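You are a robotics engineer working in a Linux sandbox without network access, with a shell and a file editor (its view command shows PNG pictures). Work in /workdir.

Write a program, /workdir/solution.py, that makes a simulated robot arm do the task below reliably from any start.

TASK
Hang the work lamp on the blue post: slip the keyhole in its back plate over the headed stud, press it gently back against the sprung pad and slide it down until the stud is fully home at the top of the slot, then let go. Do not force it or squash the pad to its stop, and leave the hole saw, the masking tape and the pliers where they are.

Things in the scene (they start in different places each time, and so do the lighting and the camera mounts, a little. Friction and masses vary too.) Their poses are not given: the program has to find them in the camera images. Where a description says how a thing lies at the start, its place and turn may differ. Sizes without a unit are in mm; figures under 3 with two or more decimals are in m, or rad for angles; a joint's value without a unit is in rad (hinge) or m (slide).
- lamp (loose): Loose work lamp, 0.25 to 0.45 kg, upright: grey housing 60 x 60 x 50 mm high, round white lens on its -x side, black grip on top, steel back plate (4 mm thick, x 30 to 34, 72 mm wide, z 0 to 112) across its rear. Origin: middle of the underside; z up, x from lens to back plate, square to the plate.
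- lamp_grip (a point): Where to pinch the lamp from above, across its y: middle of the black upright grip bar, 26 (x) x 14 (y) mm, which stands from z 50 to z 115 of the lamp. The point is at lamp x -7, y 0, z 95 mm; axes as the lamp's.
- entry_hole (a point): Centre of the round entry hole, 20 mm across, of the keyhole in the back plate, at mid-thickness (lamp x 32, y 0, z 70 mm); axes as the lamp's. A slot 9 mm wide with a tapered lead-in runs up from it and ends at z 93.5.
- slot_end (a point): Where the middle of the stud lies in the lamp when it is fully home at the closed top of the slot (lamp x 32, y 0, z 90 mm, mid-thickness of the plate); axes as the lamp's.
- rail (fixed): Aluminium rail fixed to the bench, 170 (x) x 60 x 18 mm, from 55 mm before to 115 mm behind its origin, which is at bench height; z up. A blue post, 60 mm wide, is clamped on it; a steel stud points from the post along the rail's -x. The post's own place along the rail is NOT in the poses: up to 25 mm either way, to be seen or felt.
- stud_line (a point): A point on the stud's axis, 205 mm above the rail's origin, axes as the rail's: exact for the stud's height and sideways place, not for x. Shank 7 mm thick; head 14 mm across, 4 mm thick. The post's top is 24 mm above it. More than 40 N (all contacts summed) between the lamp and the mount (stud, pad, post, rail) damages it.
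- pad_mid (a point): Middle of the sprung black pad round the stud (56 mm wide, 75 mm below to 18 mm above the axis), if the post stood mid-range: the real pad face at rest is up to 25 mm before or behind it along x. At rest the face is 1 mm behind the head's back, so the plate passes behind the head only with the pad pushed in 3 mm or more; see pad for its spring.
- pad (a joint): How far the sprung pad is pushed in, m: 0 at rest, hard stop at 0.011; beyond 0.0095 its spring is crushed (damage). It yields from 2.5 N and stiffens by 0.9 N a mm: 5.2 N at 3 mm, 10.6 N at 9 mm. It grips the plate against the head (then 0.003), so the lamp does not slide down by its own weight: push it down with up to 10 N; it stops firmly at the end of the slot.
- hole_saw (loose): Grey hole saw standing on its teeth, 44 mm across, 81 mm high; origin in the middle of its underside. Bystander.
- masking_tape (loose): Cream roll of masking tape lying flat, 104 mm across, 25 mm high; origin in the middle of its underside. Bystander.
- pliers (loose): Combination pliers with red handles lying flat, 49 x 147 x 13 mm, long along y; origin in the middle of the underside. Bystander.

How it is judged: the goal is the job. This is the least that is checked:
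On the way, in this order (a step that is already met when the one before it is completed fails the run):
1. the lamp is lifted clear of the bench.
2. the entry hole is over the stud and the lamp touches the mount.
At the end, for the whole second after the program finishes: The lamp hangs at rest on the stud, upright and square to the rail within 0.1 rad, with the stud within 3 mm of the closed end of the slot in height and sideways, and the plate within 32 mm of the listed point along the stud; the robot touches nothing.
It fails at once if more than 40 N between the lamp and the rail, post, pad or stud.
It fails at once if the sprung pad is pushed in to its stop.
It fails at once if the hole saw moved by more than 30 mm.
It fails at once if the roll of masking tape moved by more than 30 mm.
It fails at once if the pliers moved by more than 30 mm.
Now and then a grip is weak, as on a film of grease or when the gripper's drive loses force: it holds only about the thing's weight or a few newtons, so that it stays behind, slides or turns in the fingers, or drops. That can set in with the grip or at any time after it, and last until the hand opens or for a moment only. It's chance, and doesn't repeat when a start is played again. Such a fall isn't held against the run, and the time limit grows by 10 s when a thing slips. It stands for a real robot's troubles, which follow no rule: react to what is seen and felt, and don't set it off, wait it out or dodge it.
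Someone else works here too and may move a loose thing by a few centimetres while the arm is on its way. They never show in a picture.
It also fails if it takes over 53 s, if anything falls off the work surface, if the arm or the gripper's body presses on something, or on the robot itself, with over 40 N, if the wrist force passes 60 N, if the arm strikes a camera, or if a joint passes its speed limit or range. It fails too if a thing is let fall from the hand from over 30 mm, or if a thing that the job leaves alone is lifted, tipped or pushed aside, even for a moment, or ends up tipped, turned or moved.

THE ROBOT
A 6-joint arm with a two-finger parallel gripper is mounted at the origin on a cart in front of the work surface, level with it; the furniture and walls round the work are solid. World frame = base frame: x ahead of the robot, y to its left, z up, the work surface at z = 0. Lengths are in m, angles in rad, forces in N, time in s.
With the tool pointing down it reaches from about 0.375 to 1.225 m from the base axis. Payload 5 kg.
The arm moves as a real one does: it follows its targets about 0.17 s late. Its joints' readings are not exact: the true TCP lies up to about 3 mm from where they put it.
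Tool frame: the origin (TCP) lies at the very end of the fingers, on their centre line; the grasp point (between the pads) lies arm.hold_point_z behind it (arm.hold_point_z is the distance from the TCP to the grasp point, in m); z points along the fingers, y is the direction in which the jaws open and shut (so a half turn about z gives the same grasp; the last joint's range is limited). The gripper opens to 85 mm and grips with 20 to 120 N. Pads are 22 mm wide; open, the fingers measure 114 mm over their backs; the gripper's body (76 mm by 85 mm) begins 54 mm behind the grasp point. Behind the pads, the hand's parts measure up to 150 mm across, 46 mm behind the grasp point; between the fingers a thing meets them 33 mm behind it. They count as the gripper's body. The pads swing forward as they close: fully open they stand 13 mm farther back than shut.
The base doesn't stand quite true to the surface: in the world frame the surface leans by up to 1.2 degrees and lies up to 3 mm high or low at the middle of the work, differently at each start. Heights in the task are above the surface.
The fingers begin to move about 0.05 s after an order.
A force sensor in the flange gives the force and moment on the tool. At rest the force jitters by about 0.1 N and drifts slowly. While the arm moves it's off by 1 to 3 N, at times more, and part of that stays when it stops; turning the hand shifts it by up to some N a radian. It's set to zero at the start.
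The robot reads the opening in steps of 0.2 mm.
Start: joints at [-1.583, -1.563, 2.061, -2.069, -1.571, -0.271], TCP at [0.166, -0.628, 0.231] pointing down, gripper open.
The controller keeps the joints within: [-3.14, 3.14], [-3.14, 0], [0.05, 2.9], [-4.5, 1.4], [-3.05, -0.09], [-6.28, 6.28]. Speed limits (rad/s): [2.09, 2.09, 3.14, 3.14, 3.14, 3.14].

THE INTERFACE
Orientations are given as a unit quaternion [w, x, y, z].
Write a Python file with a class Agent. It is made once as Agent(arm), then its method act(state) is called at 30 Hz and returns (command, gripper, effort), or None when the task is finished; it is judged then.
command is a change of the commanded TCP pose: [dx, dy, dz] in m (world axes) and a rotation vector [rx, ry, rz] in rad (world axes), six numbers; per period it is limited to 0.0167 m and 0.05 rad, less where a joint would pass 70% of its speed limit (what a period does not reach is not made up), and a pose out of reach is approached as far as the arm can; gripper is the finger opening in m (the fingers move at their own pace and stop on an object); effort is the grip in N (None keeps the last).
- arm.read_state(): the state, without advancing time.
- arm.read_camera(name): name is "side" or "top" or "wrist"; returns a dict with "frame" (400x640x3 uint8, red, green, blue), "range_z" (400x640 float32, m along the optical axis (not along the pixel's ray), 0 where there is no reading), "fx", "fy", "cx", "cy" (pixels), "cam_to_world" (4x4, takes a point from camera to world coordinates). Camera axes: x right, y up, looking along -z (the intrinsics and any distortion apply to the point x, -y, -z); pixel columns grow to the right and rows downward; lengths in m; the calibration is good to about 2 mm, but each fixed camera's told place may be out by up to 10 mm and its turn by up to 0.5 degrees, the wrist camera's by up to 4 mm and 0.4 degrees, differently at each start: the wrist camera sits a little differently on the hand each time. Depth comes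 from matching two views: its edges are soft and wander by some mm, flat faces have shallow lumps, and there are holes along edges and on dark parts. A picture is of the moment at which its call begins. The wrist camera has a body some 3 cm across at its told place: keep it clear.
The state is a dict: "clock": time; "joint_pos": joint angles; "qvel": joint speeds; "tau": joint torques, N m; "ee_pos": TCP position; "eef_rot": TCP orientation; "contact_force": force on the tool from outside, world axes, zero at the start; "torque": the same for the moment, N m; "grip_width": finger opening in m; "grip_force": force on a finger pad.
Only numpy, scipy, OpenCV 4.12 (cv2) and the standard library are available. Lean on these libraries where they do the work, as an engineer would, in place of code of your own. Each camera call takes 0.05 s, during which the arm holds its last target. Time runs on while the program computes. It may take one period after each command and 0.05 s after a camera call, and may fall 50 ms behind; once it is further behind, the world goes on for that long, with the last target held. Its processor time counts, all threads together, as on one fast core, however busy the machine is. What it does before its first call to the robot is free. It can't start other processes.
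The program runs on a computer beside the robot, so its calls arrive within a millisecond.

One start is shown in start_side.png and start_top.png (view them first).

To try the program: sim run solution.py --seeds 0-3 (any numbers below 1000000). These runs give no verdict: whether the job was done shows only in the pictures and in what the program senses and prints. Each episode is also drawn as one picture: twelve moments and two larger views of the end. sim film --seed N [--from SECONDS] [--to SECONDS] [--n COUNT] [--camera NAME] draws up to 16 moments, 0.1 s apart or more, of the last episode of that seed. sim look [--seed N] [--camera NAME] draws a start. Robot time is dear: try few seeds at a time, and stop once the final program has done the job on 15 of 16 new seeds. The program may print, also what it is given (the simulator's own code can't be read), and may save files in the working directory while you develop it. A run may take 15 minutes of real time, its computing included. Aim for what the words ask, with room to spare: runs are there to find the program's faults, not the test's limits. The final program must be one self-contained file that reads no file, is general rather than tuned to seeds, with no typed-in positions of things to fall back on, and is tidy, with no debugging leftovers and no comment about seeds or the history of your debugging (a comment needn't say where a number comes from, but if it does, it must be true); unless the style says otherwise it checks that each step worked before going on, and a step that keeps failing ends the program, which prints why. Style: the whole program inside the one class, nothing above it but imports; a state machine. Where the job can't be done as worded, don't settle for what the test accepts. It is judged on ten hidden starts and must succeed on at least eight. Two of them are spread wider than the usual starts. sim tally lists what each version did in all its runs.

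```bash
cd /workdir; ls -la; sim --help; sim run --help; nproc; python3 -V
```

View /workdir/start_side.png

View /workdir/start_top.png

```text
total 656
drwxr-xr-x  3 agent agent   4096 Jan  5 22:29 .
drwxr-xr-x 23 root  root    4096 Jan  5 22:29 ..
drwxr-xr-x  2 agent agent   4096 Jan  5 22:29 pics
-rw-r--r--  1 agent agent 324884 Jan  1  1970 start_side.png
-rw-r--r--  1 agent agent 329765 Jan  1  1970 start_top.png
usage: sim [-h] {run,look,film,tally} ...

positional arguments:
  {run,look,film,tally}

options:
  -h, --help            show this help message and exit
usage: sim run [-h] [--seeds SEEDS] [--film] program

positional arguments:
  program

options:
  -h, --help     show this help message and exit
  --seeds SEEDS
  --film
4
Python 3.13.15
```

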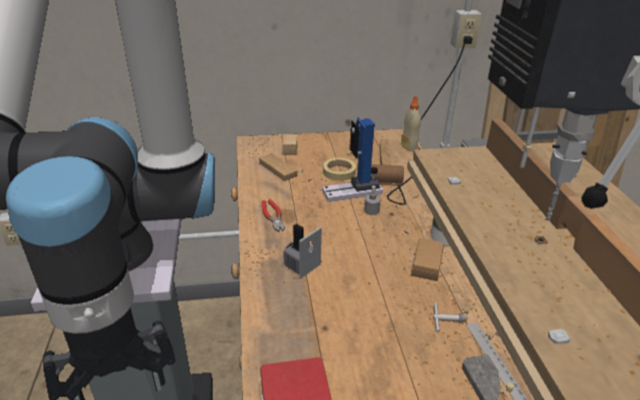

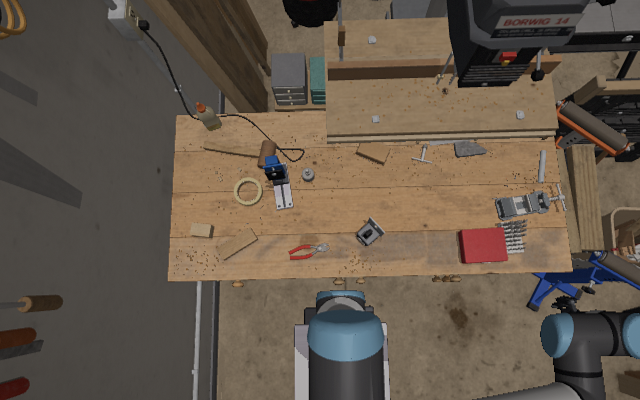

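```bash
cd /workdir; sim look --help; sim film --help; mkdir -p d; cat > dump.py <<'E'
import numpy as np, pickle, time
class Agent:
    def __init__(s, arm):
        s.arm=arm
        print([a for a in dir(arm) if not a.startswith('_')], arm.hold_point_z)
    def act(s, st):
        print(st)
        d={n:s.arm.read_camera(n) for n in ('side','top','wrist')}
        for n in d: print(n,{k:v for k,v in d[n].items() if k not in('frame','range_z')})
        d['st']=st
        pickle.dump(d,open('d/start_%d.pkl'%(int(d['top']['frame'].sum())%100000),'wb'))
        return None
E
time sim run dump.py --seeds 0-1; ls d pics
```

```text
usage: sim look [-h] [--seed SEED] [--camera CAMERA]

options:
  -h, --help       show this help message and exit
  --seed SEED
  --camera CAMERA
usage: sim film [-h] [--seed SEED] [--from START] [--to STOP] [--n N]
                [--camera CAMERA]

options:
  -h, --help       show this help message and exit
  --seed SEED
  --from START
  --to STOP
  --n N
  --camera CAMERA
seed 0: ran (1.45 s)
  peaks (forces smoothed over 0.04 s; joint_speed as a share of its limit): {'wrist_N': 0.03, 'joint_speed': 0.0}
  printed:
    ['PlanningError', 'hold_point_z', 'read_camera', 'read_state'] 0.0187
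    {'clock': 0.0, 'joint_pos': array([-1.58301702, -1.56330924,  2.06123235, -2.06879353, -1.57079992,
           -0.27104413]), 'qvel': array([ 1.25096825e-04, -2.49399478e-04, -3.71298657e-04, -5.36932654e-04,
            7.21398706e-05, -1.53062798e-04]), 'tau': array([-3.22424514e-01, -4.14025071e+01, -4.16389782e+01, -4.14137218e+00,
           -1.71516046e-04,  5.96301744e-03]), 'ee_pos': array([ 0.1663326 , -0.62835771,  0.23133105]), 'eef_rot': array([ 3.07092190e-05,  7.92446641e-01, -6.09941243e-01,  2.07960751e-05]), 'contact_force': array([0., 0., 0.]), 'torque': array([-8.58500131e-05, -1.20793711e-03,  7.30693721e-04]), 'grip_force': 0.0, 'grip_width': 0.085461}
    side {'fx': 529.1598966929158, 'fy': 529.1598966929158, 'cx': 323.59659996488733, 'cy': 198.85745405608225, 'cam_to_world': array([[ 0.9831225 ,  0.11496586, -0.14231302,  0.33062678],
           [-0.18110574,  0.50144785, -0.84602055, -1.10696967],
           [-0.02590092,  0.85751554,  0.51380564,  0.81384516],
           [ 0.        ,  0.        ,  0.        ,  1.        ]])}
    top {'fx': 404.3444991957618, 'fy': 404.3444991957618, 'cx': 328.3533353967659, 'cy': 203.7315921376829, 'cam_to_world': array([[-2.74314063e-04,  9.80947478e-01, -1.94272927e-01,
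             2.83691897e-01],
           [-9.99959748e-01, -2.01134425e-03, -8.74398755e-03,
             1.21946593e-02],
           [-8.96814227e-03,  1.94262708e-01,  9.80908545e-01,
             1.43252267e+00],
           [ 0.00000000e+00,  0.00000000e+00,  0.00000000e+00,
             1.00000000e+00]])}
    wrist {'fx': 328.9526585537819, 'fy': 328.9526585537819, 'cx': 318.1094130447272, 'cy': 200.31648668261028, 'cam_to_world': array([[-9.66891570e-01,  2.41069095e-01,  8.37041386e-02,
             2.08019367e-01],
           [-2.55187449e-01, -9.13705066e-01, -3.16263209e-01,
            -7.03228766e-01],
           [ 2.39609846e-04, -3.27152477e-01,  9.44971534e-01,
             3.74086691e-01],
           [ 0.00000000e+00,  0.00000000e+00,  0.00000000e+00,
             1.00000000e+00]])}
seed 1: ran (1.45 s)
  peaks (forces smoothed over 0.04 s; joint_speed as a share of its limit): {'wrist_N': 0.03, 'joint_speed': 0.0}
  printed:
    ['PlanningError', 'hold_point_z', 'read_camera', 'read_state'] 0.0187
    {'clock': 0.0, 'joint_pos': array([-1.58299648, -1.56329041,  2.06120374, -2.06881414, -1.57079405,
           -0.2709898 ]), 'qvel': array([ 0.00017373,  0.00026323, -0.00120519,  0.00056197,  0.00063828,
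            0.00055051]), 'tau': array([ 7.77580414e-01, -4.23431505e+01, -4.13489614e+01, -4.11306053e+00,
            4.92954191e-02,  1.38639474e-02]), 'ee_pos': array([ 0.16634693, -0.62837734,  0.23133952]), 'eef_rot': array([ 4.11043974e-05,  7.92436333e-01, -6.09954634e-01,  3.22705653e-05]), 'contact_force': array([0., 0., 0.]), 'torque': array([0.01400068, 0.00933325, 0.00527561]), 'grip_force': 0.0, 'grip_width': 0.085461}
    side {'fx': 529.1598966929158, 'fy': 529.1598966929158, 'cx': 323.59659996488733, 'cy': 198.85745405608225, 'cam_to_world': array([[ 0.98592146,  0.1140972 , -0.12223216,  0.3621108 ],
           [-0.16496544,  0.5443784 , -0.82245885, -1.09233432],
           [-0.02729971,  0.83104391,  0.55553644,  0.85108071],
           [ 0.        ,  0.        ,  0.        ,  1.        ]])}
    top {'fx': 404.3444991957618, 'fy': 404.3444991957618, 'cx': 328.3533353967659, 'cy': 203.7315921376829, 'cam_to_world': array([[-0.01886748,  0.98780785, -0.15453049,  0.30160388],
           [-0.99981937, -0.01828661,  0.00517965,  0.02051887],
           [ 0.00229066,  0.1546003 ,  0.98797444,  1.42577459],
           [ 0.        ,  0.        ,  0.        ,  1.        ]])}
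    wrist {'fx': 328.9526585537819, 'fy': 328.9526585537819, 'cx': 318.1094130447272, 'cy': 200.31648668261028, 'cam_to_world': array([[-9.66891515e-01,  2.41069286e-01,  8.37042219e-02,
             2.08019319e-01],
           [-2.55187656e-01, -9.13705026e-01, -3.16263158e-01,
            -7.03228731e-01],
           [ 2.39634584e-04, -3.27152449e-01,  9.44971543e-01,
             3.74085656e-01],
           [ 0.00000000e+00,  0.00000000e+00,  0.00000000e+00,
             1.00000000e+00]])}
2 run
d:
start_13838.pkl
start_40268.pkl

pics:

real	0m6.501s
user	0m0.029s
sys	0m0.000s
```

```bash
cd /workdir; for s in 2 3 4 5 6 7 8 9 10 11 12 13; do sim look --seed $s --camera top; done; ls pics
```

```text
picture: /workdir/pics/look_1.png
picture: /workdir/pics/look_2.png
picture: /workdir/pics/look_3.png
picture: /workdir/pics/look_4.png
picture: /workdir/pics/look_5.png
picture: /workdir/pics/look_6.png
picture: /workdir/pics/look_7.png
picture: /workdir/pics/look_8.png
picture: /workdir/pics/look_9.png
picture: /workdir/pics/look_10.png
picture: /workdir/pics/look_11.png
picture: /workdir/pics/look_12.png
look_1.png
look_10.png
look_11.png
look_12.png
look_2.png
look_3.png
look_4.png
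look_5.png
look_6.png
look_7.png
look_8.png
look_9.png
```

```bash
cd /workdir; python3 -c "
import cv2,numpy as np
im=[cv2.imread(f'pics/look_{i}.png') for i in range(1,13)]
print(im[0].shape)
s=im[0].shape[1]/640
im=[cv2.resize(i[int(90*s):int(320*s),int(170*s):int(490*s)],(480,345),interpolation=cv2.INTER_CUBIC) for i in im]
cv2.imwrite('m.png',np.vstack([np.hstack(im[i:i+4]) for i in (0,4,8)]))"
```

View /workdir/m.png

```text
(400, 640, 3)
```

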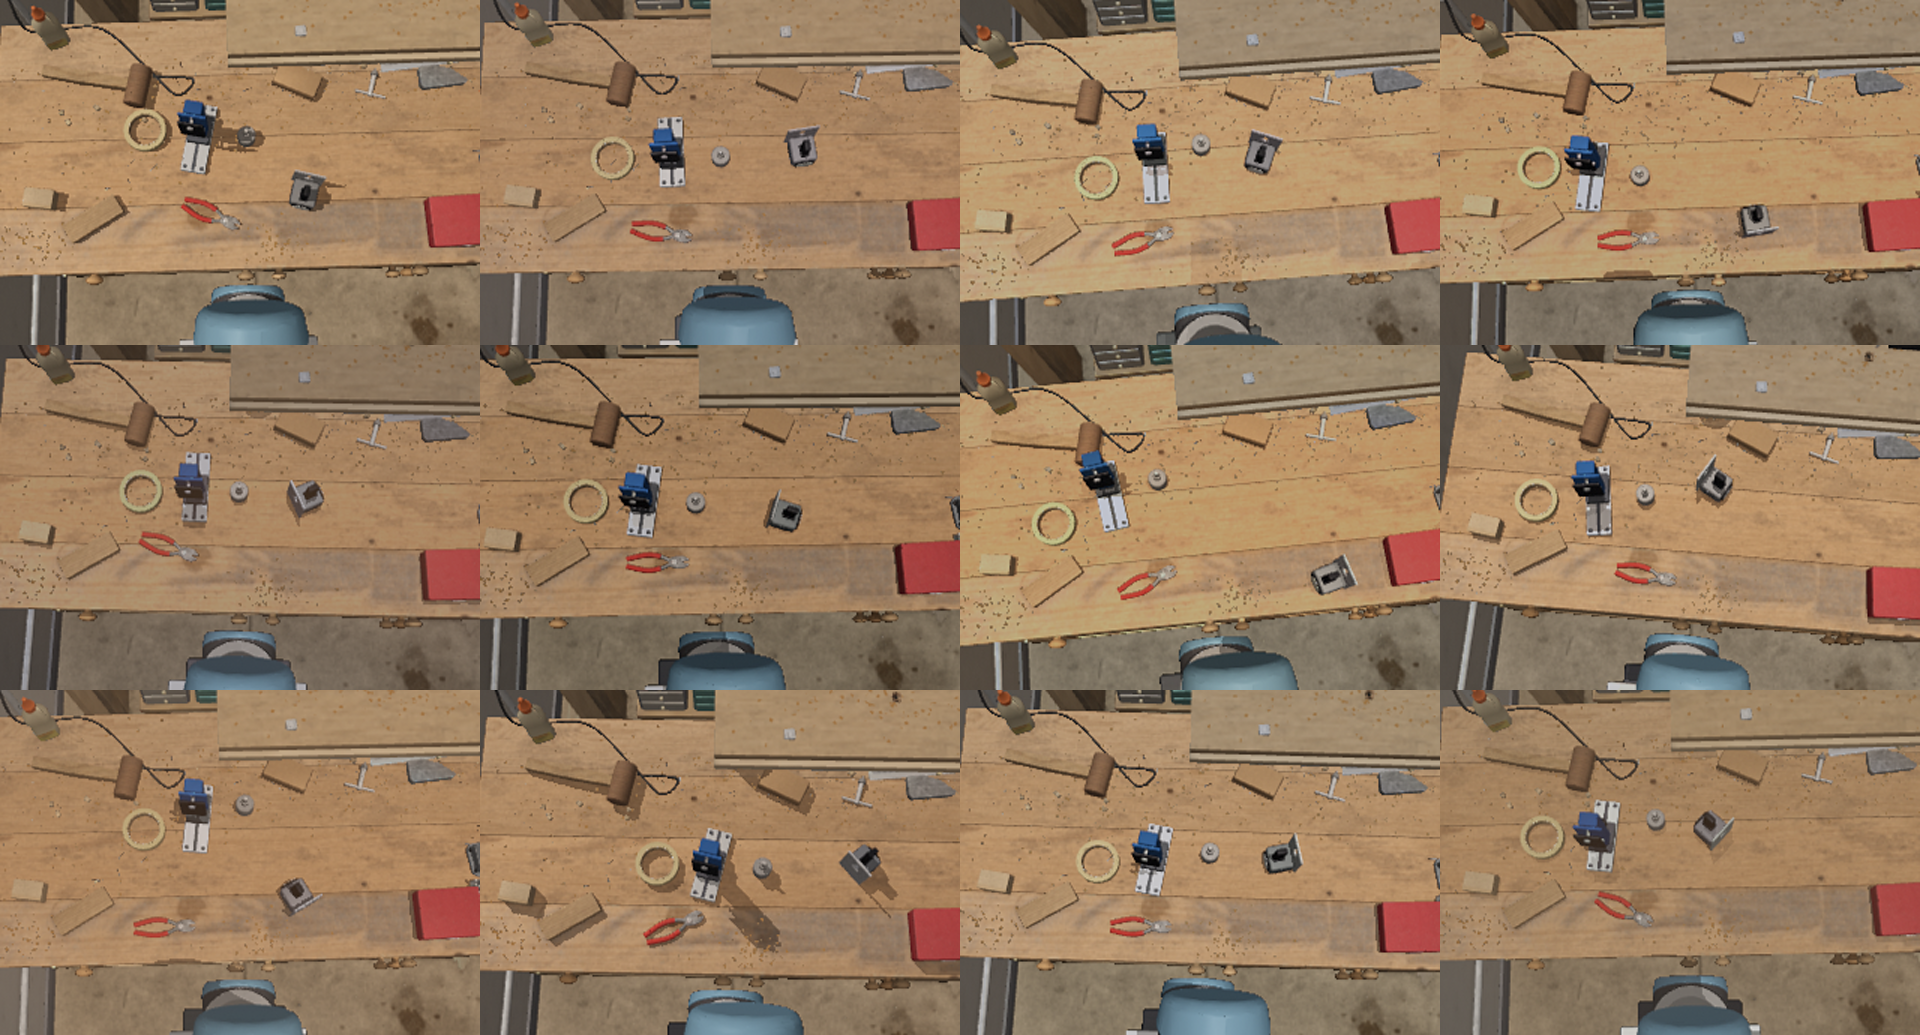

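```bash
cd /workdir; cat > u.py <<'E'
import numpy as np,cv2,pickle,glob
from scipy.spatial.transform import Rotation as R
np.set_printoptions(precision=4,suppress=True,linewidth=160)
def cloud(c):
    v,u=np.mgrid[:400,:640];z=c['range_z']
    p=np.stack([(u-c['cx'])/c['fx']*z,-(v-c['cy'])/c['fy']*z,-z],-1)
    T=c['cam_to_world'];return p@T[:3,:3].T+T[:3,3]
def pose(st):
    T=np.eye(4);T[:3,:3]=R.from_quat(st['eef_rot'],scalar_first=True).as_matrix();T[:3,3]=st['ee_pos'];return T
def col(a,lo,hi,m=None):
    i=cv2.applyColorMap((np.clip((a-lo)/(hi-lo),0,1)*255).astype(np.uint8),cv2.COLORMAP_TURBO)
    if m is not None:i[~m]=0
    return i
E
python3 -c "
from u import *
d=pickle.load(open('d/start_13838.pkl','rb'))
print(np.linalg.inv(pose(d['st']))@d['wrist']['cam_to_world']); print(pose(d['st']))
rows=[]
for n in ('side','top','wrist'):
    P=cloud(d[n]);rows.append(np.hstack([d[n]['frame'][...,::-1],col(P[...,2],-.02,.25,d[n]['range_z']>0)]))
cv2.imwrite('m.png',np.vstack(rows))
P=cloud(d['top'])
for uv in [(175,275),(565,265),(180,120),(330,145),(330,125),(490,60),(480,245),(370,232),(275,165)]: print(uv,P[uv[1],uv[0]])
"; python3 -c "import matplotlib"
```

View /workdir/m.png

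```text
[[-0.0008  0.9449  0.3272  0.0831]
 [ 1.      0.0008  0.0001 -0.0211]
 [-0.0002  0.3272 -0.9449 -0.1428]
 [ 0.      0.      0.      1.    ]]
[[ 0.2559 -0.9667 -0.      0.1663]
 [-0.9667 -0.2559 -0.0001 -0.6284]
 [ 0.0001  0.     -1.      0.2313]
 [ 0.      0.      0.      1.    ]]
(175, 275) [ 0.3179  0.63   -0.1769]
(565, 265) [ 0.3477 -0.7985  0.0036]
(180, 120) [0.8839 0.5788 0.017 ]
(330, 145) [0.7856 0.0187 0.0124]
(330, 125) [0.7729 0.0176 0.2349]
(490, 60) [0.2837 0.0122 1.4325]
(480, 245) [ 0.413  -0.4912  0.0518]
(370, 232) [ 0.464  -0.1228  0.0046]
(275, 165) [0.7083 0.2191 0.0169]
Traceback (most recent call last):
  File "<string>", line 1, in <module>
    import matplotlib
ModuleNotFoundError: No module named 'matplotlib'
```

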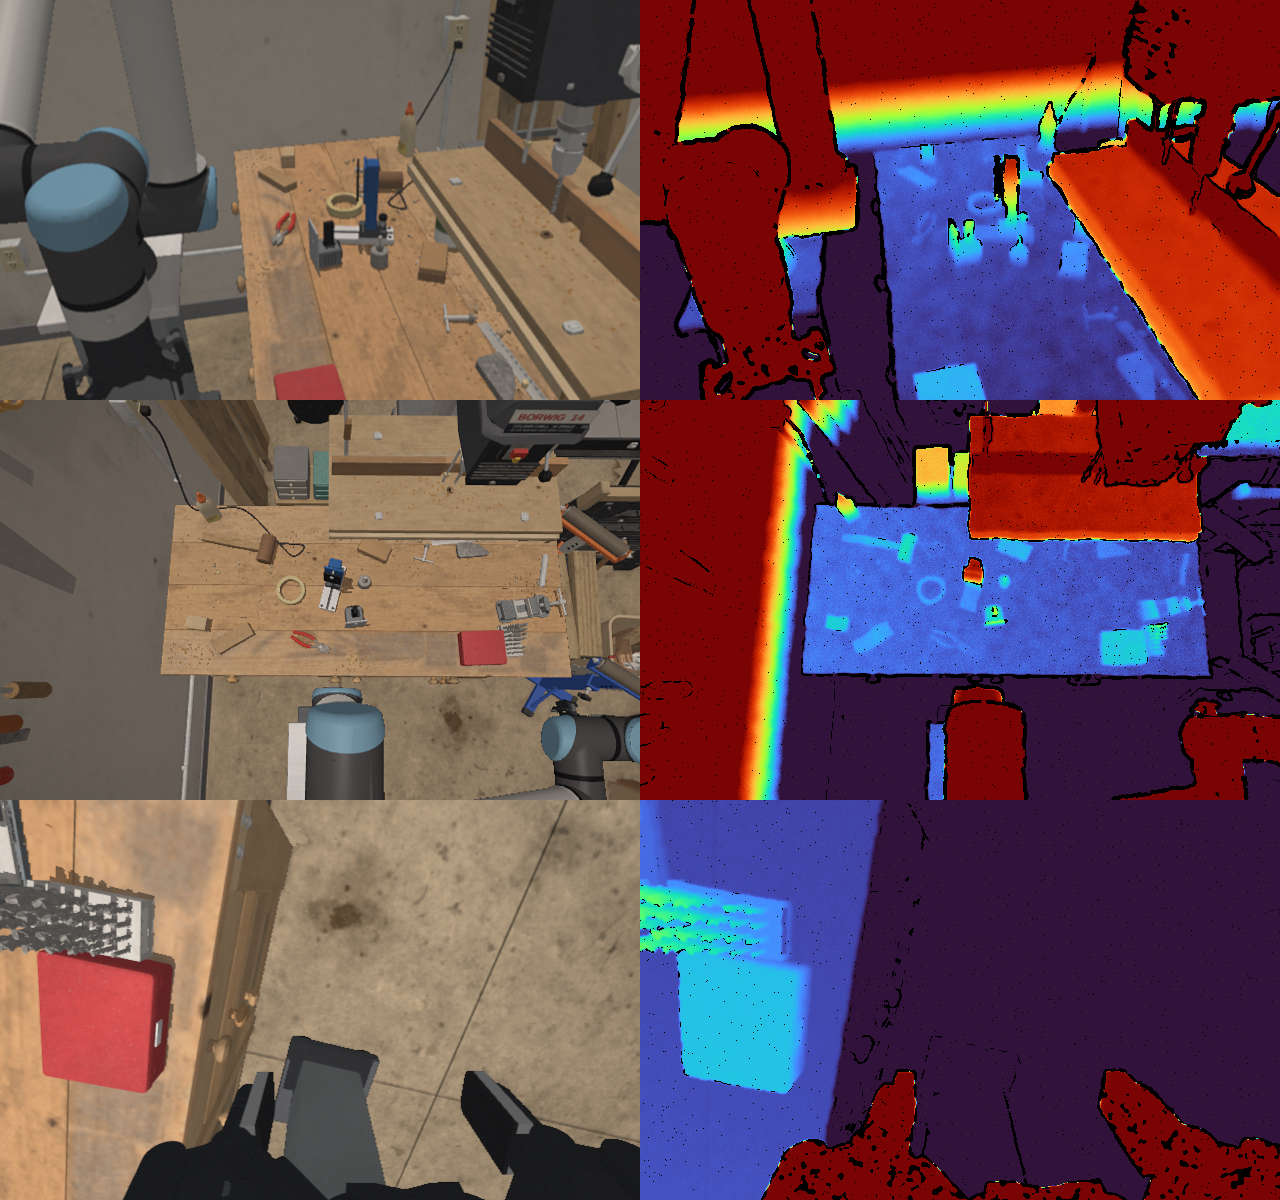

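```bash
cd /workdir; rm d/*; cat > dump.py <<'E'
import numpy as np, pickle, time
class Agent:
    def __init__(s, arm):
        s.arm=arm
    def act(s, st):
        d={n:s.arm.read_camera(n) for n in ('side','top')}
        k=int(d['top']['frame'].sum())%100000; print(k)
        pickle.dump(d,open('d/start_%d.pkl'%k,'wb'))
        return None
E
sim run dump.py --seeds 0-13 | grep -v -e peaks -e printed | paste - -
cat > c.py <<'E'
from u import *
from scipy import ndimage as nd
ims=[]
for f in sorted(glob.glob('d/start*')):
    d=pickle.load(open(f,'rb'));c=d['top'];P=cloud(c);ok=c['range_z']>0
    m=ok&(abs(P[...,2])<.04)&(P[...,0]>.3)&(np.hypot(P[...,0],P[...,1])<1)
    Q=P[m][::7];A=np.c_[Q[:,:2],np.ones(len(Q))];k=np.ones(len(Q),bool)
    for t in(.015,.008,.005,.005):
        pl=np.linalg.lstsq(A[k],Q[k,2],rcond=None)[0];k=abs(A@pl-Q[:,2])<t
    H=P[...,2]-P[...,:2]@pl[:2]-pl[2]
    print(f,pl,np.std((A@pl-Q[:,2])[k]))
    t=ok&(abs(H-.22)<.03)&(P[...,1]<0)&(P[...,1]>-.3)&(P[...,0]>.7);print(' table',np.percentile(P[t][:,0],.5))
    hsv=cv2.cvtColor(c['frame'],cv2.COLOR_RGB2HSV)
    L,n=nd.label(ok&(H>.03)&(H<.3)&(P[...,0]>.3)&(np.hypot(P[...,0],P[...,1])<1))
    for i in range(1,n+1):
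        b=L==i
        if not 30<b.sum()<3000: continue
        q=P[b];r=cv2.minAreaRect(q[:,:2].astype('f4'))
        if np.median(hsv[b][:,1])<70 or H[b].max()>.2:print('  ',b.sum(),np.array(r[0]),np.sort(r[1]),np.percentile(H[b],[50,90,98]),np.median(hsv[b],0))
        if np.median(hsv[b][:,1])<70 and .085<H[b].max()<.14 and abs(r[0][1])<.45 and b.sum()>200:
            v,u=map(int,nd.center_of_mass(b));s=np.s_[v-22:v+22,u-22:u+22]
            ims.append(cv2.resize(np.vstack([c['frame'][s][...,::-1],col(H,0,.13,ok)[s]]),None,fx=3,fy=3,interpolation=0))
cv2.imwrite('m.png',np.hstack(ims))
E
python3 c.py
```

View /workdir/m.png

```text
seed 0: ran (1.4 s)	    13838
seed 1: ran (1.4 s)	    40268
seed 2: ran (1.4 s)	    28973
seed 3: ran (1.4 s)	    73464
seed 4: ran (1.4 s)	    43106
seed 5: ran (1.4 s)	    83563
seed 6: ran (1.4 s)	    32712
seed 7: ran (1.4 s)	    11238
seed 8: ran (1.4 s)	    9995
seed 9: ran (1.4 s)	    22550
seed 10: ran (1.4 s)	    20582
seed 11: ran (1.4 s)	    74669
seed 12: ran (1.4 s)	    59459
seed 13: ran (1.4 s)	    2792
14 run	
d/start_11238.pkl [ 0.0165  0.0167 -0.0039] 0.0025351188514555756
 table 0.7433901839531261
   117 [ 0.9794 -0.0424] [0.0396 0.1116] [0.2865 0.2977 0.2994] [ 16.  75. 128.]
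   749 [0.9715 0.1585] [0.0314 0.1156] [0.113  0.1514 0.1548] [18. 30. 77.]
   446 [0.5834 0.1748] [0.0913 0.0981] [0.1997 0.2277 0.2311] [107. 157.  67.]
   324 [ 0.567  -0.7322] [0.06   0.1274] [0.0417 0.0493 0.0517] [ 15.   9. 109.]
   119 [0.5703 0.0388] [0.0386 0.0418] [0.042  0.0558 0.0639] [ 14.  29. 144.]
   341 [ 0.5383 -0.1694] [0.0681 0.0715] [0.0535 0.0922 0.1102] [30.  9. 95.]
   212 [ 0.5469 -0.6103] [0.0483 0.0607] [0.0432 0.0518 0.0556] [15.  8. 94.]
d/start_13838.pkl [-0.0013  0.0109  0.0116] 0.002539313794460959
 table 0.7455604413929611
   111 [ 0.9813 -0.0604] [0.0364 0.1372] [0.2836 0.2977 0.2996] [ 15.  99. 146.]
   38 [ 0.9675 -0.1956] [0.0209 0.0998] [0.2934 0.2988 0.2993] [ 15. 104. 150.]
   716 [0.9723 0.152 ] [0.0299 0.1181] [0.1104 0.1493 0.153 ] [17. 40. 94.]
   407 [0.6371 0.0078] [0.0583 0.0626] [0.2049 0.2273 0.2304] [107.  77.  70.]
   97 [ 0.6396 -0.1028] [0.0345 0.0408] [0.0419 0.0573 0.0669] [ 15.  30. 141.]
   330 [ 0.5635 -0.732 ] [0.0578 0.13  ] [0.0406 0.0483 0.0515] [ 15.  11. 114.]
   235 [ 0.5398 -0.6112] [0.0497 0.0651] [0.0414 0.0499 0.0529] [ 15.   7. 110.]
   299 [ 0.5186 -0.0627] [0.0651 0.071 ] [0.054  0.092  0.1108] [ 15.  11. 112.]
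d/start_20582.pkl [-0.0142  0.0145  0.0032] 0.0025708626756153845
 table 0.7460871184164475
   52 [ 0.9811 -0.087 ] [0.0304 0.077 ] [0.2853 0.2977 0.2992] [ 15.  109.5 153.5]
   656 [0.9724 0.1586] [0.0312 0.1199] [0.1136 0.1513 0.155 ] [ 16.  48. 106.]
   303 [0.6848 0.0879] [0.057  0.1004] [0.2105 0.227  0.2306] [109. 111.  88.]
   97 [ 0.6873 -0.0267] [0.0361 0.0423] [0.0413 0.0583 0.0648] [ 14.  40. 148.]
   65 [0.6549 0.0808] [0.0299 0.0597] [0.0391 0.0568 0.0676] [12. 41. 90.]
   315 [ 0.5556 -0.7333] [0.0587 0.1291] [0.0423 0.0492 0.0521] [ 14.  17. 120.]
   186 [ 0.5392 -0.6116] [0.0399 0.0705] [0.0428 0.0502 0.0537] [ 13.  17. 104.]
   330 [ 0.4573 -0.1448] [0.0645 0.0765] [0.0528 0.085  0.1116] [  8.  36. 111.]
d/start_22550.pkl [-0.0133 -0.0075  0.0084] 0.0025638046264271526
 table 0.7543603711578283
   544 [0.9768 0.1555] [0.0224 0.1051] [0.099  0.1465 0.152 ] [18. 42. 79.]
   361 [ 0.6538 -0.0534] [0.0821 0.0895] [0.0534 0.0923 0.1101] [13. 20. 94.]
   444 [0.6028 0.2204] [0.0623 0.0874] [0.1991 0.2266 0.2302] [108.  57.  55.]
   102 [0.6033 0.1142] [0.0378 0.0397] [0.0455 0.0609 0.0702] [ 15.  29. 172.]
   204 [ 0.5507 -0.6092] [0.0504 0.0619] [0.0427 0.0509 0.0541] [ 15.    9.  112.5]
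   284 [ 0.5641 -0.7105] [0.0568 0.0869] [0.0427 0.0492 0.0512] [ 15.  12. 127.]
   42 [ 0.5751 -0.7818] [0.0244 0.0387] [0.0385 0.0454 0.0471] [ 15.   28.  176.5]
d/start_2792.pkl [-0.0054  0.0071  0.0097] 0.0025395935923503135
 table 0.7523390451244588
   633 [0.9738 0.1581] [0.0262 0.1126] [0.1039 0.1484 0.1537] [17. 43. 89.]
   544 [0.603  0.2152] [0.0902 0.1098] [0.1953 0.2271 0.2311] [110.  68.  83.]
   114 [0.6404 0.0746] [0.039  0.0438] [0.0442 0.0586 0.0688] [ 15.   30.  145.5]
   353 [ 0.6196 -0.061 ] [0.0742 0.0815] [0.0557 0.0924 0.1107] [ 10.  28. 114.]
   362 [ 0.5723 -0.7299] [0.0623 0.1335] [0.0423 0.0486 0.0521] [ 14.  18. 115.]
   211 [ 0.548  -0.6057] [0.0451 0.0637] [0.0414 0.048  0.0504] [ 12.  15. 104.]
d/start_28973.pkl [0.0067 0.0171 0.0029] 0.0025286677920232444
 table 0.7492887543603005
   87 [ 0.9823 -0.0649] [0.029  0.1099] [0.2884 0.2971 0.2993] [ 15.  94. 156.]
   604 [0.9725 0.1559] [0.0302 0.1154] [0.1135 0.1498 0.1538] [17. 45. 89.]
   417 [0.6603 0.0945] [0.0653 0.1143] [0.1959 0.225  0.2293] [108.  76.  58.]
   103 [ 0.6307 -0.0056] [0.0362 0.0432] [0.0421 0.0594 0.069 ] [15. 36. 88.]
   131 [ 0.5681 -0.7615] [0.0388 0.0819] [0.0393 0.0455 0.0491] [ 16.  17. 125.]
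   147 [ 0.5601 -0.6935] [0.0403 0.0546] [0.0414 0.0475 0.0508] [ 15.  15. 118.]
   224 [ 0.5469 -0.6105] [0.0496 0.0634] [0.0404 0.0488 0.0514] [ 16.  12. 125.]
   418 [ 0.4942 -0.1433] [0.0722 0.0898] [0.051  0.0901 0.1052] [ 14.  22. 101.]
d/start_32712.pkl [-0.0124 -0.0017  0.0167] 0.002548060356215182
 table 0.7451710415873871
   133 [ 0.982  -0.0607] [0.0402 0.1569] [0.2837 0.297  0.2994] [ 14.  80. 126.]
   736 [0.9696 0.1534] [0.0375 0.1215] [0.1161 0.1505 0.1538] [15.  40.5 85. ]
   443 [0.6107 0.1104] [0.0688 0.1148] [0.1994 0.2253 0.2286] [111.  82.  79.]
   116 [0.5938 0.0006] [0.0401 0.0422] [0.045  0.0611 0.0706] [ 12.   28.  156.5]
   331 [ 0.5907 -0.1585] [0.0717 0.0783] [0.0545 0.0933 0.107 ] [ 9. 28. 97.]
   327 [ 0.5575 -0.7405] [0.0591 0.1375] [0.0402 0.047  0.0511] [ 10.  17. 119.]
   197 [ 0.5435 -0.6141] [0.0468 0.0655] [0.0405 0.0482 0.051 ] [  5.  17. 107.]
d/start_40268.pkl [-0.0196  0.005   0.0071] 0.0025696484771493546
 table 0.7389860752647196
   54 [ 0.9718 -0.1699] [0.0282 0.0914] [0.2901 0.2984 0.2999] [ 16.  108.5 150. ]
   788 [0.9664 0.1682] [0.038  0.1197] [0.1203 0.1522 0.156 ] [17. 54. 91.]
   896 [0.6917 0.2541] [0.1262 0.2198] [0.0529 0.2217 0.2287] [ 16. 125. 112.]
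   364 [ 0.6081 -0.09  ] [0.074  0.0883] [0.0511 0.0909 0.1081] [17. 22. 81.]
   97 [0.6306 0.1111] [0.0353 0.0381] [0.0429 0.0559 0.0623] [ 16.  44. 141.]
   344 [ 0.5572 -0.7234] [0.0629 0.139 ] [0.0409 0.0475 0.0514] [ 18.  26. 114.]
   215 [ 0.5326 -0.599 ] [0.0463 0.067 ] [0.043  0.0504 0.0536] [19. 24. 94.]
d/start_43106.pkl [-0.0157 -0.0025  0.0005] 0.0025169339483640113
 table 0.7367591213300374
   771 [0.9703 0.1565] [0.0375 0.1237] [0.1197 0.1521 0.1555] [18. 25. 93.]
   444 [0.6281 0.1079] [0.0802 0.1161] [0.2035 0.2272 0.2317] [105.  104.   67.5]
   409 [ 0.5955 -0.1541] [0.0764 0.092 ] [0.0515 0.091  0.1077] [113.  12. 109.]
   117 [ 0.6254 -0.0055] [0.0392 0.043 ] [0.0437 0.06   0.0701] [ 15.  30. 168.]
   318 [ 0.5463 -0.7389] [0.0591 0.1369] [0.0417 0.0473 0.0507] [ 18.  11. 134.]
   226 [ 0.528 -0.61 ] [0.0482 0.0649] [0.0429 0.0508 0.0542] [ 20.   9. 119.]
d/start_59459.pkl [ 0.0176 -0.0057 -0.0038] 0.002540192981249465
 table 0.738863079801334
   38 [ 0.9583 -0.2199] [0.0192 0.0681] [0.2907 0.2986 0.2995] [ 15.  94. 149.]
   728 [0.9763 0.1597] [0.0425 0.1133] [0.1216 0.152  0.1556] [18. 30. 93.]
   285 [0.9689 0.0663] [0.0528 0.0582] [0.1071 0.1198 0.1317] [ 85.  66. 109.]
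   392 [0.561  0.1205] [0.06   0.0997] [0.2005 0.2267 0.2296] [107.  153.   87.5]
   405 [ 0.5679 -0.1951] [0.0785 0.093 ] [0.0521 0.0916 0.1069] [30.  8. 97.]
   105 [ 0.5703 -0.0202] [0.0361 0.041 ] [0.0418 0.0564 0.0655] [ 14.  23. 167.]
   323 [ 0.5607 -0.7246] [0.0602 0.1322] [0.0424 0.0492 0.0518] [ 14.   5. 122.]
   217 [ 0.5357 -0.6023] [0.0478 0.0695] [0.0423 0.0514 0.0553] [ 14.   3. 105.]
d/start_73464.pkl [ 0.017  -0.0005 -0.0035] 0.002546997236138616
 table 0.7377710185568411
   172 [ 0.9757 -0.0777] [0.0448 0.1761] [0.2779 0.2975 0.2996] [ 15.   88.5 150. ]
   734 [0.9692 0.1468] [0.0373 0.1141] [0.1207 0.1515 0.154 ] [ 14.  35. 105.]
   338 [0.8779 0.445 ] [0.0296 0.0603] [0.1114 0.1562 0.1678] [ 18.  69. 104.]
   418 [ 0.5959 -0.1884] [0.0777 0.0936] [0.0519 0.0922 0.1089] [168.  16. 111.]
   376 [0.5797 0.1231] [0.0666 0.0898] [0.2007 0.2259 0.2287] [108. 113.  69.]
   101 [0.5739 0.0049] [0.0384 0.0389] [0.0421 0.0582 0.0655] [ 12.  25. 157.]
   333 [ 0.559  -0.7443] [0.0629 0.1282] [0.0412 0.0482 0.0506] [ 11.   7. 116.]
   195 [ 0.5375 -0.6186] [0.0438 0.062 ] [0.0424 0.0502 0.0534] [ 11.   5. 104.]
d/start_74669.pkl [ 0.0021 -0.0069 -0.0021] 0.002545081508910819
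 table 0.7292706650419256
   897 [0.9643 0.1582] [0.0478 0.128 ] [0.125  0.1524 0.1554] [15. 38. 97.]
   413 [0.554  0.0303] [0.0574 0.1078] [0.1999 0.2269 0.2311] [108. 125.  70.]
   343 [ 0.5576 -0.3243] [0.073  0.0823] [0.058  0.0956 0.1021] [13. 14. 77.]
   110 [ 0.5428 -0.0875] [0.038  0.0429] [0.0433 0.0607 0.069 ] [ 13.  30. 139.]
   309 [ 0.5494 -0.7349] [0.0575 0.1275] [0.0423 0.0485 0.0518] [ 13.   9. 115.]
   222 [ 0.5271 -0.6075] [0.0483 0.0661] [0.0424 0.0486 0.052 ] [ 10.   7. 114.]
d/start_83563.pkl [-0.0017  0.0169 -0.003 ] 0.002572887910870264
 table 0.7402336795371266
   52 [ 0.9648 -0.1942] [0.0291 0.1029] [0.2894 0.2977 0.2993] [ 15.  86. 137.]
   711 [0.969  0.1513] [0.04  0.115] [0.1226 0.1499 0.1529] [17. 36. 86.]
   414 [0.5836 0.209 ] [0.06   0.0815] [0.2009 0.2281 0.2312] [107. 159.  84.]
   330 [ 0.5504 -0.736 ] [0.062  0.1299] [0.0423 0.0485 0.0506] [ 16.  22. 133.]
   203 [ 0.5341 -0.6085] [0.0467 0.0637] [0.0413 0.0478 0.0503] [ 16.  21. 110.]
   102 [0.546  0.0993] [0.0374 0.0411] [0.0426 0.0581 0.07  ] [ 15.  38. 171.]
   334 [ 0.4295 -0.1693] [0.0735 0.0815] [0.0514 0.0885 0.1068] [ 14.5  27.  121.5]
d/start_9995.pkl [-0.0076 -0.0013  0.0055] 0.002513335558001242
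 table 0.7443977218076329
   700 [0.9709 0.1506] [0.0346 0.1175] [0.1133 0.1519 0.1564] [18.  41.  90.5]
   613 [0.7153 0.2354] [0.0753 0.2014] [0.158  0.2255 0.23  ] [ 14. 128. 127.]
   87 [0.6597 0.1959] [0.047  0.0829] [0.0393 0.0549 0.0704] [17. 26. 69.]
   100 [0.6546 0.0887] [0.0379 0.0398] [0.0427 0.0584 0.0678] [ 15.   46.  169.5]
   155 [ 0.5665 -0.7636] [0.0481 0.0837] [0.0397 0.0472 0.0503] [ 17.  30. 140.]
   191 [ 0.5508 -0.6994] [0.0486 0.0607] [0.0412 0.047  0.049 ] [ 17.  30. 132.]
   222 [ 0.5382 -0.6182] [0.0518 0.067 ] [0.0418 0.0505 0.0528] [ 17.5  29.  122. ]
   438 [ 0.3821 -0.3025] [0.0719 0.0975] [0.053  0.0935 0.107 ] [ 16.  26. 121.]
```

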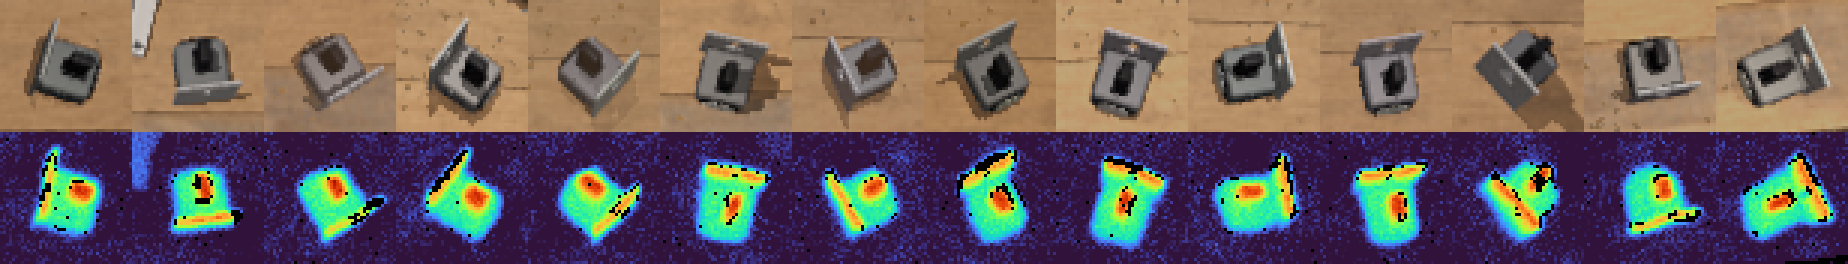

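```bash
cd /workdir; cat > ex.py <<'E'
import numpy as np, cv2, pickle
from scipy import ndimage as nd
from scipy.optimize import least_squares
from scipy.spatial.transform import Rotation as R
B=np.array([[[-30,-30,0],[30,30,50]],[[30,-36,0],[34,36,112]],[[-20,-7,50],[6,7,115]]])/1e3
def cloud(c):
    v,u=np.mgrid[:400,:640];z=c['range_z']
    p=np.stack([(u-c['cx'])/c['fx']*z,-(v-c['cy'])/c['fy']*z,-z],-1)
    T=c['cam_to_world'];return p@T[:3,:3].T+T[:3,3]
def sdf(p):
    q=abs(p[:,None]-B.mean(1))-(B[:,1]-B[:,0])/2
    return (np.linalg.norm(np.maximum(q,0),axis=2)+np.minimum(q.max(2),0)).min(1)
def Rz(a): return R.from_rotvec([0,0,a]).as_matrix()
def down(a,t=0): return Rz(a)@R.from_rotvec([0,-t,0]).as_matrix()@np.diag([1.,-1,-1])
class Agent:
    def __init__(s,arm): s.arm=arm;s.g=s.run();s.w=.085;s.log=[];s.shots={}
    def act(s,st):
        s.st=st;s.log.append(st)
        c=next(s.g,None)
        if c is None:
            pickle.dump((s.shots,s.log),open('d/ex_%d.pkl'%s.k,'wb'));return None
        return c,s.w,100
    def shot(s,n): c=s.arm.read_camera('wrist');c['st']=s.st;s.shots[n]=c;return c
    def wait(s,n):
        for i in range(n): yield np.zeros(6)
    def move(s,p,Rm):
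        p=np.array(p);pol=lambda p:np.array([np.hypot(*p[:2]),np.arctan2(p[1],p[0]),p[2]])
        a,b=pol(s.p),pol(p);rv=R.from_matrix(Rm@s.R.T).as_rotvec()
        n=int(30*max(np.linalg.norm(p-s.p)/.22,np.linalg.norm(rv)/.8,.6));u0=0
        for i in range(1,n+1):
            u=.5-.5*np.cos(np.pi*i/n);q=a+(b-a)*u;q=np.array([q[0]*np.cos(q[1]),q[0]*np.sin(q[1]),q[2]])
            yield np.r_[q-s.p,rv*(u-u0)];s.p=q;u0=u
        s.R=Rm
        yield from s.wait(15)
        print(round(s.st['clock'],2),(s.st['ee_pos']-p).round(4),s.st['contact_force'].round(2),s.st['torque'].round(3))
    def lamp(s,c,near=None):
        P=cloud(c);P[...,2]-=P[...,:2]@s.pl[:2]+s.pl[2];H=P[...,2]
        L,n=nd.label((c['range_z']>0)&(H>.03)&(H<.14)&(P[...,0]>.3)&(P[...,0]<.75)&(abs(P[...,1])<.45))
        best=None
        for i in np.flatnonzero(np.bincount(L.ravel())>200)[1:]:
            q=P[L==i]
            if q[:,2].max()<.095: continue
            q=q[::len(q)//200];m=q.mean(0)
            for a in np.arange(4)*np.pi/2:
                r=least_squares(lambda x:sdf((q-[x[0],x[1],0])@Rz(x[2])),[m[0],m[1],a],loss='soft_l1',f_scale=.002,x_scale=[.01,.01,.3],max_nfev=20)
                if best is None or r.cost/len(q)<best[0]:best=(r.cost/len(q),r.x)
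        print('lamp',best);return best[1]
    def run(s):
        s.p=s.st['ee_pos'].copy();s.R=R.from_quat(s.st['eef_rot'],scalar_first=True).as_matrix()
        c=s.arm.read_camera('top');s.k=int(c['frame'].sum())%100000;P=cloud(c);ok=c['range_z']>0
        m=ok&(abs(P[...,2])<.04)&(P[...,0]>.3)&(np.hypot(P[...,0],P[...,1])<1)
        Q=P[m][::7];A=np.c_[Q[:,:2],np.ones(len(Q))];k=np.ones(len(Q),bool)
        for t in(.015,.008,.005,.005):
            pl=np.linalg.lstsq(A[k],Q[k,2],rcond=None)[0];k=abs(A@pl-Q[:,2])<t
        s.pl=pl;H=P[...,2]-P[...,:2]@pl[:2]-pl[2];hsv=cv2.cvtColor(c['frame'],cv2.COLOR_RGB2HSV)
        b=ok&(abs(H-.22)<.02)&(abs(hsv[...,0]-108.)<10)&(hsv[...,1]>100)&(P[...,0]>.4)
        post=np.median(P[b],0);print('post',post,b.sum())
        l=s.lamp(c)
        yield from s.move([post[0]-.1,post[1]-.02,.33],down(0));s.shot('p0')
        yield from s.move([post[0]-.1,post[1]-.02,.26],down(0));s.shot('p1')
        yield from s.move([post[0]-.12,post[1]-.02,.2],down(0,.7));s.shot('p2')
        yield from s.move([post[0]-.12,post[1]-.02,.28],down(0))
        yield from s.move(np.r_[l[:2],.2]+Rz(l[2])@[.01,0,0],down(l[2]));l=s.lamp(s.shot('l0'))
        yield from s.move(np.r_[l[:2],.14]+Rz(l[2])@[-.007,0,0],down(l[2]));l=s.lamp(s.shot('l1'))
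        yield from s.move(np.r_[l[:2],.0763]+Rz(l[2])@[-.007,0,0],down(l[2]));s.shot('l2')
        s.w=0;yield from s.wait(35);s.shot('l3');print(s.st)
        yield from s.move(s.p+[0,0,.135],s.R);s.shot('h0')
        yield from s.move([post[0]-.16,post[1],.211],down(0));s.shot('h1')
        yield from s.move([post[0]-.125,post[1],.211],down(0));s.shot('h2')
        yield from s.move([post[0]-.105,post[1],.211],down(0));s.shot('h3')
E
sim run ex.py --seeds 3-4; python3 -c "
from u import *
sh,log=pickle.load(open('d/ex_73464.pkl','rb'))
im=[c['frame'][...,::-1] for c in sh.values()]
cv2.imwrite('m.png',np.vstack([np.hstack(im[i:i+3]) for i in (0,3,6,9)]))
im=[col(cloud(c)[...,2],-.01,.26,c['range_z']>0) for c in sh.values()]
cv2.imwrite('m2.png',np.vstack([np.hstack(im[i:i+3]) for i in (0,3,6,9)]))"
```

View /workdir/m.png

View /workdir/m2.png

```text
seed 3: ran (20.47 s)
  peaks (forces smoothed over 0.04 s; joint_speed as a share of its limit): {'wrist_N': 6.58, 'joint_speed': 0.53}; upsets: ['lamp was moved 25 mm at 9.0 s']
  printed:
    post [0.56225557 0.11701722 0.22749739] 150
    lamp (np.float64(3.0666650299671646e-06), array([ 0.58646763, -0.19412539,  0.12668321]))
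    4.12 [ 0. -0.  0.] [-2.54 -0.03 -0.39] [ 0.016  0.025 -0.009]
    5.27 [-0.     -0.      0.0001] [-2.27  0.1  -0.35] [0.008 0.016 0.002]
    6.68 [-0. -0. -0.] [-2.28  0.4  -0.53] [0.005 1.352 0.006]
    8.1 [ 0.     -0.     -0.0001] [-2.32  0.08 -0.74] [ 0.027  0.039 -0.009]
    10.13 [-0.0001  0.0001 -0.    ] [-3.07  0.23  0.15] [0.015 0.022 0.016]
    lamp (np.float64(2.5122343044179546e-06), array([ 0.57227322, -0.16048788,  0.13485372]))
    11.28 [ 0.     -0.      0.0001] [-2.53 -0.25 -0.34] [-0.004  0.029 -0.008]
    lamp (np.float64(2.107225389462862e-06), array([ 0.57314247, -0.16493524,  0.14420927]))
    12.43 [-0.      0.      0.0001] [-2.71 -0.02 -0.15] [ 0.003  0.015 -0.007]
    {'clock': 13.65, 'joint_pos': array([-0.58443872, -1.46951737,  2.30782962, -2.40940768, -1.57084104,
           -0.72863052]), 'qvel': array([-1.65093791e-04, -5.53398232e-05, -2.10846752e-05, -7.61781031e-04,
            8.77296449e-05, -2.13433169e-04]), 'tau': array([-3.13877032e-01, -4.26655850e+01, -3.13815760e+01, -3.87151080e+00,
            2.61294417e-02, -3.83299626e-03]), 'ee_pos': array([ 0.56630154, -0.16601396,  0.07639731]), 'eef_rot': array([1.08991292e-04, 9.97402205e-01, 7.20334532e-02, 1.04819340e-04]), 'contact_force': array([-2.26925211,  0.28305669,  0.51802275]), 'torque': array([-0.10152995, -0.05447724,  0.00220192]), 'grip_force': 98.0022919178009, 'grip_width': 0.01281}
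    14.8 [-0.0002  0.0002 -0.0006] [-2.9  -0.02 -5.02] [0.004 0.061 0.003]
    16.82 [-0.0002 -0.     -0.0003] [-2.65 -0.18 -4.71] [ 0.011  0.039 -0.007]
    17.97 [-0.0004  0.     -0.0004] [-2.52  0.13 -4.45] [ 0.005  0.029 -0.008]
    19.12 [-0.0004  0.     -0.0004] [-2.74  0.41 -4.69] [0.017 0.038 0.006]
seed 4: ran (20.05 s, 0.05 s of it while the program computed)
  peaks (forces smoothed over 0.04 s; joint_speed as a share of its limit): {'wrist_N': 6.14, 'joint_speed': 0.57}
  printed:
    post [0.60556064 0.10301436 0.21463807] 177
    lamp (np.float64(3.345256154612641e-06), array([ 0.58818636, -0.14304102,  5.78630996]))
    4.2 [ 0. -0.  0.] [ 6.15 -1.83  0.01] [-0.061 -0.206  0.042]
    5.35 [-0.     -0.      0.0001] [ 6.16 -1.85  0.4 ] [-0.044 -0.195  0.058]
    6.77 [ 0. -0.  0.] [ 4.19 -1.97  0.84] [-0.048  1.177 -0.005]
    8.18 [ 0.     -0.     -0.0001] [ 6.26 -1.57 -0.51] [-0.038 -0.191  0.037]
    9.88 [-0.      0.0001  0.    ] [ 3.62 -1.96  0.27] [-0.07  -0.132  0.025]
    lamp (np.float64(9.71379206661718e-06), array([ 0.59696184, -0.14880387, -0.3022823 ]))
    11.03 [ 0.     -0.      0.0001] [ 4.51 -1.91  0.4 ] [-0.038 -0.135  0.03 ]
    lamp (np.float64(9.302699815443776e-06), array([ 0.59913974, -0.14786476, -0.39801617]))
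    12.18 [-0.     -0.      0.0001] [ 4.32 -2.2   0.49] [-0.066 -0.132  0.039]
    {'clock': 13.4, 'joint_pos': array([-0.52936702, -1.43895618,  2.27123963, -2.40380522, -1.57084505,
           -0.1313601 ]), 'qvel': array([-0.00047366,  0.0004643 , -0.00036577, -0.00023491, -0.00020178,
            0.00029033]), 'tau': array([ 8.25373183e-02, -4.30259389e+01, -3.08724269e+01, -3.55754354e+00,
            1.22007754e-01,  8.16047135e-03]), 'ee_pos': array([ 0.59294979, -0.14533914,  0.07657966]), 'eef_rot': array([ 1.40704136e-04,  9.80264007e-01, -1.97692552e-01,  3.35201233e-04]), 'contact_force': array([ 4.72356283, -2.31312816,  3.62249046]), 'torque': array([-0.22703891, -0.2088937 ,  0.04310414]), 'grip_force': 97.3220157623291, 'grip_width': 0.01281}
    14.55 [-0.0002  0.0001 -0.0004] [ 4.13 -1.81 -3.41] [-0.055 -0.11   0.047]
    16.4 [-0.0002 -0.     -0.0002] [ 5.96 -2.15 -2.9 ] [-0.051 -0.173  0.065]
    17.55 [-0.0003  0.     -0.0003] [ 6.03 -1.76 -3.34] [-0.063 -0.157  0.053]
    18.7 [-0.0002  0.     -0.0002] [ 5.49 -1.99 -3.22] [-0.05  -0.157  0.051]
seed 3 drawn, picture: /workdir/pics/film_18_3.png
seed 4 drawn, picture: /workdir/pics/film_18_4.png
2 run
Traceback (most recent call last):
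  File "<string>", line 3, in <module>
    sh,log=pickle.load(open('d/ex_73464.pkl','rb'))
                       ~~~~^^^^^^^^^^^^^^^^^^^^^^^
FileNotFoundError: [Errno 2] No such file or directory: 'd/ex_73464.pkl'
```

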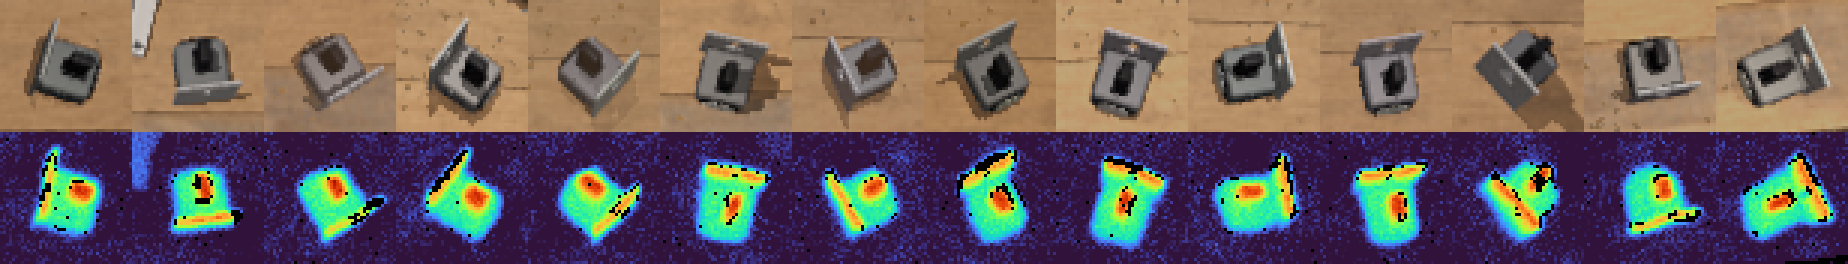

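```text
The path /workdir/m2.png does not exist. Please provide a valid path.
```

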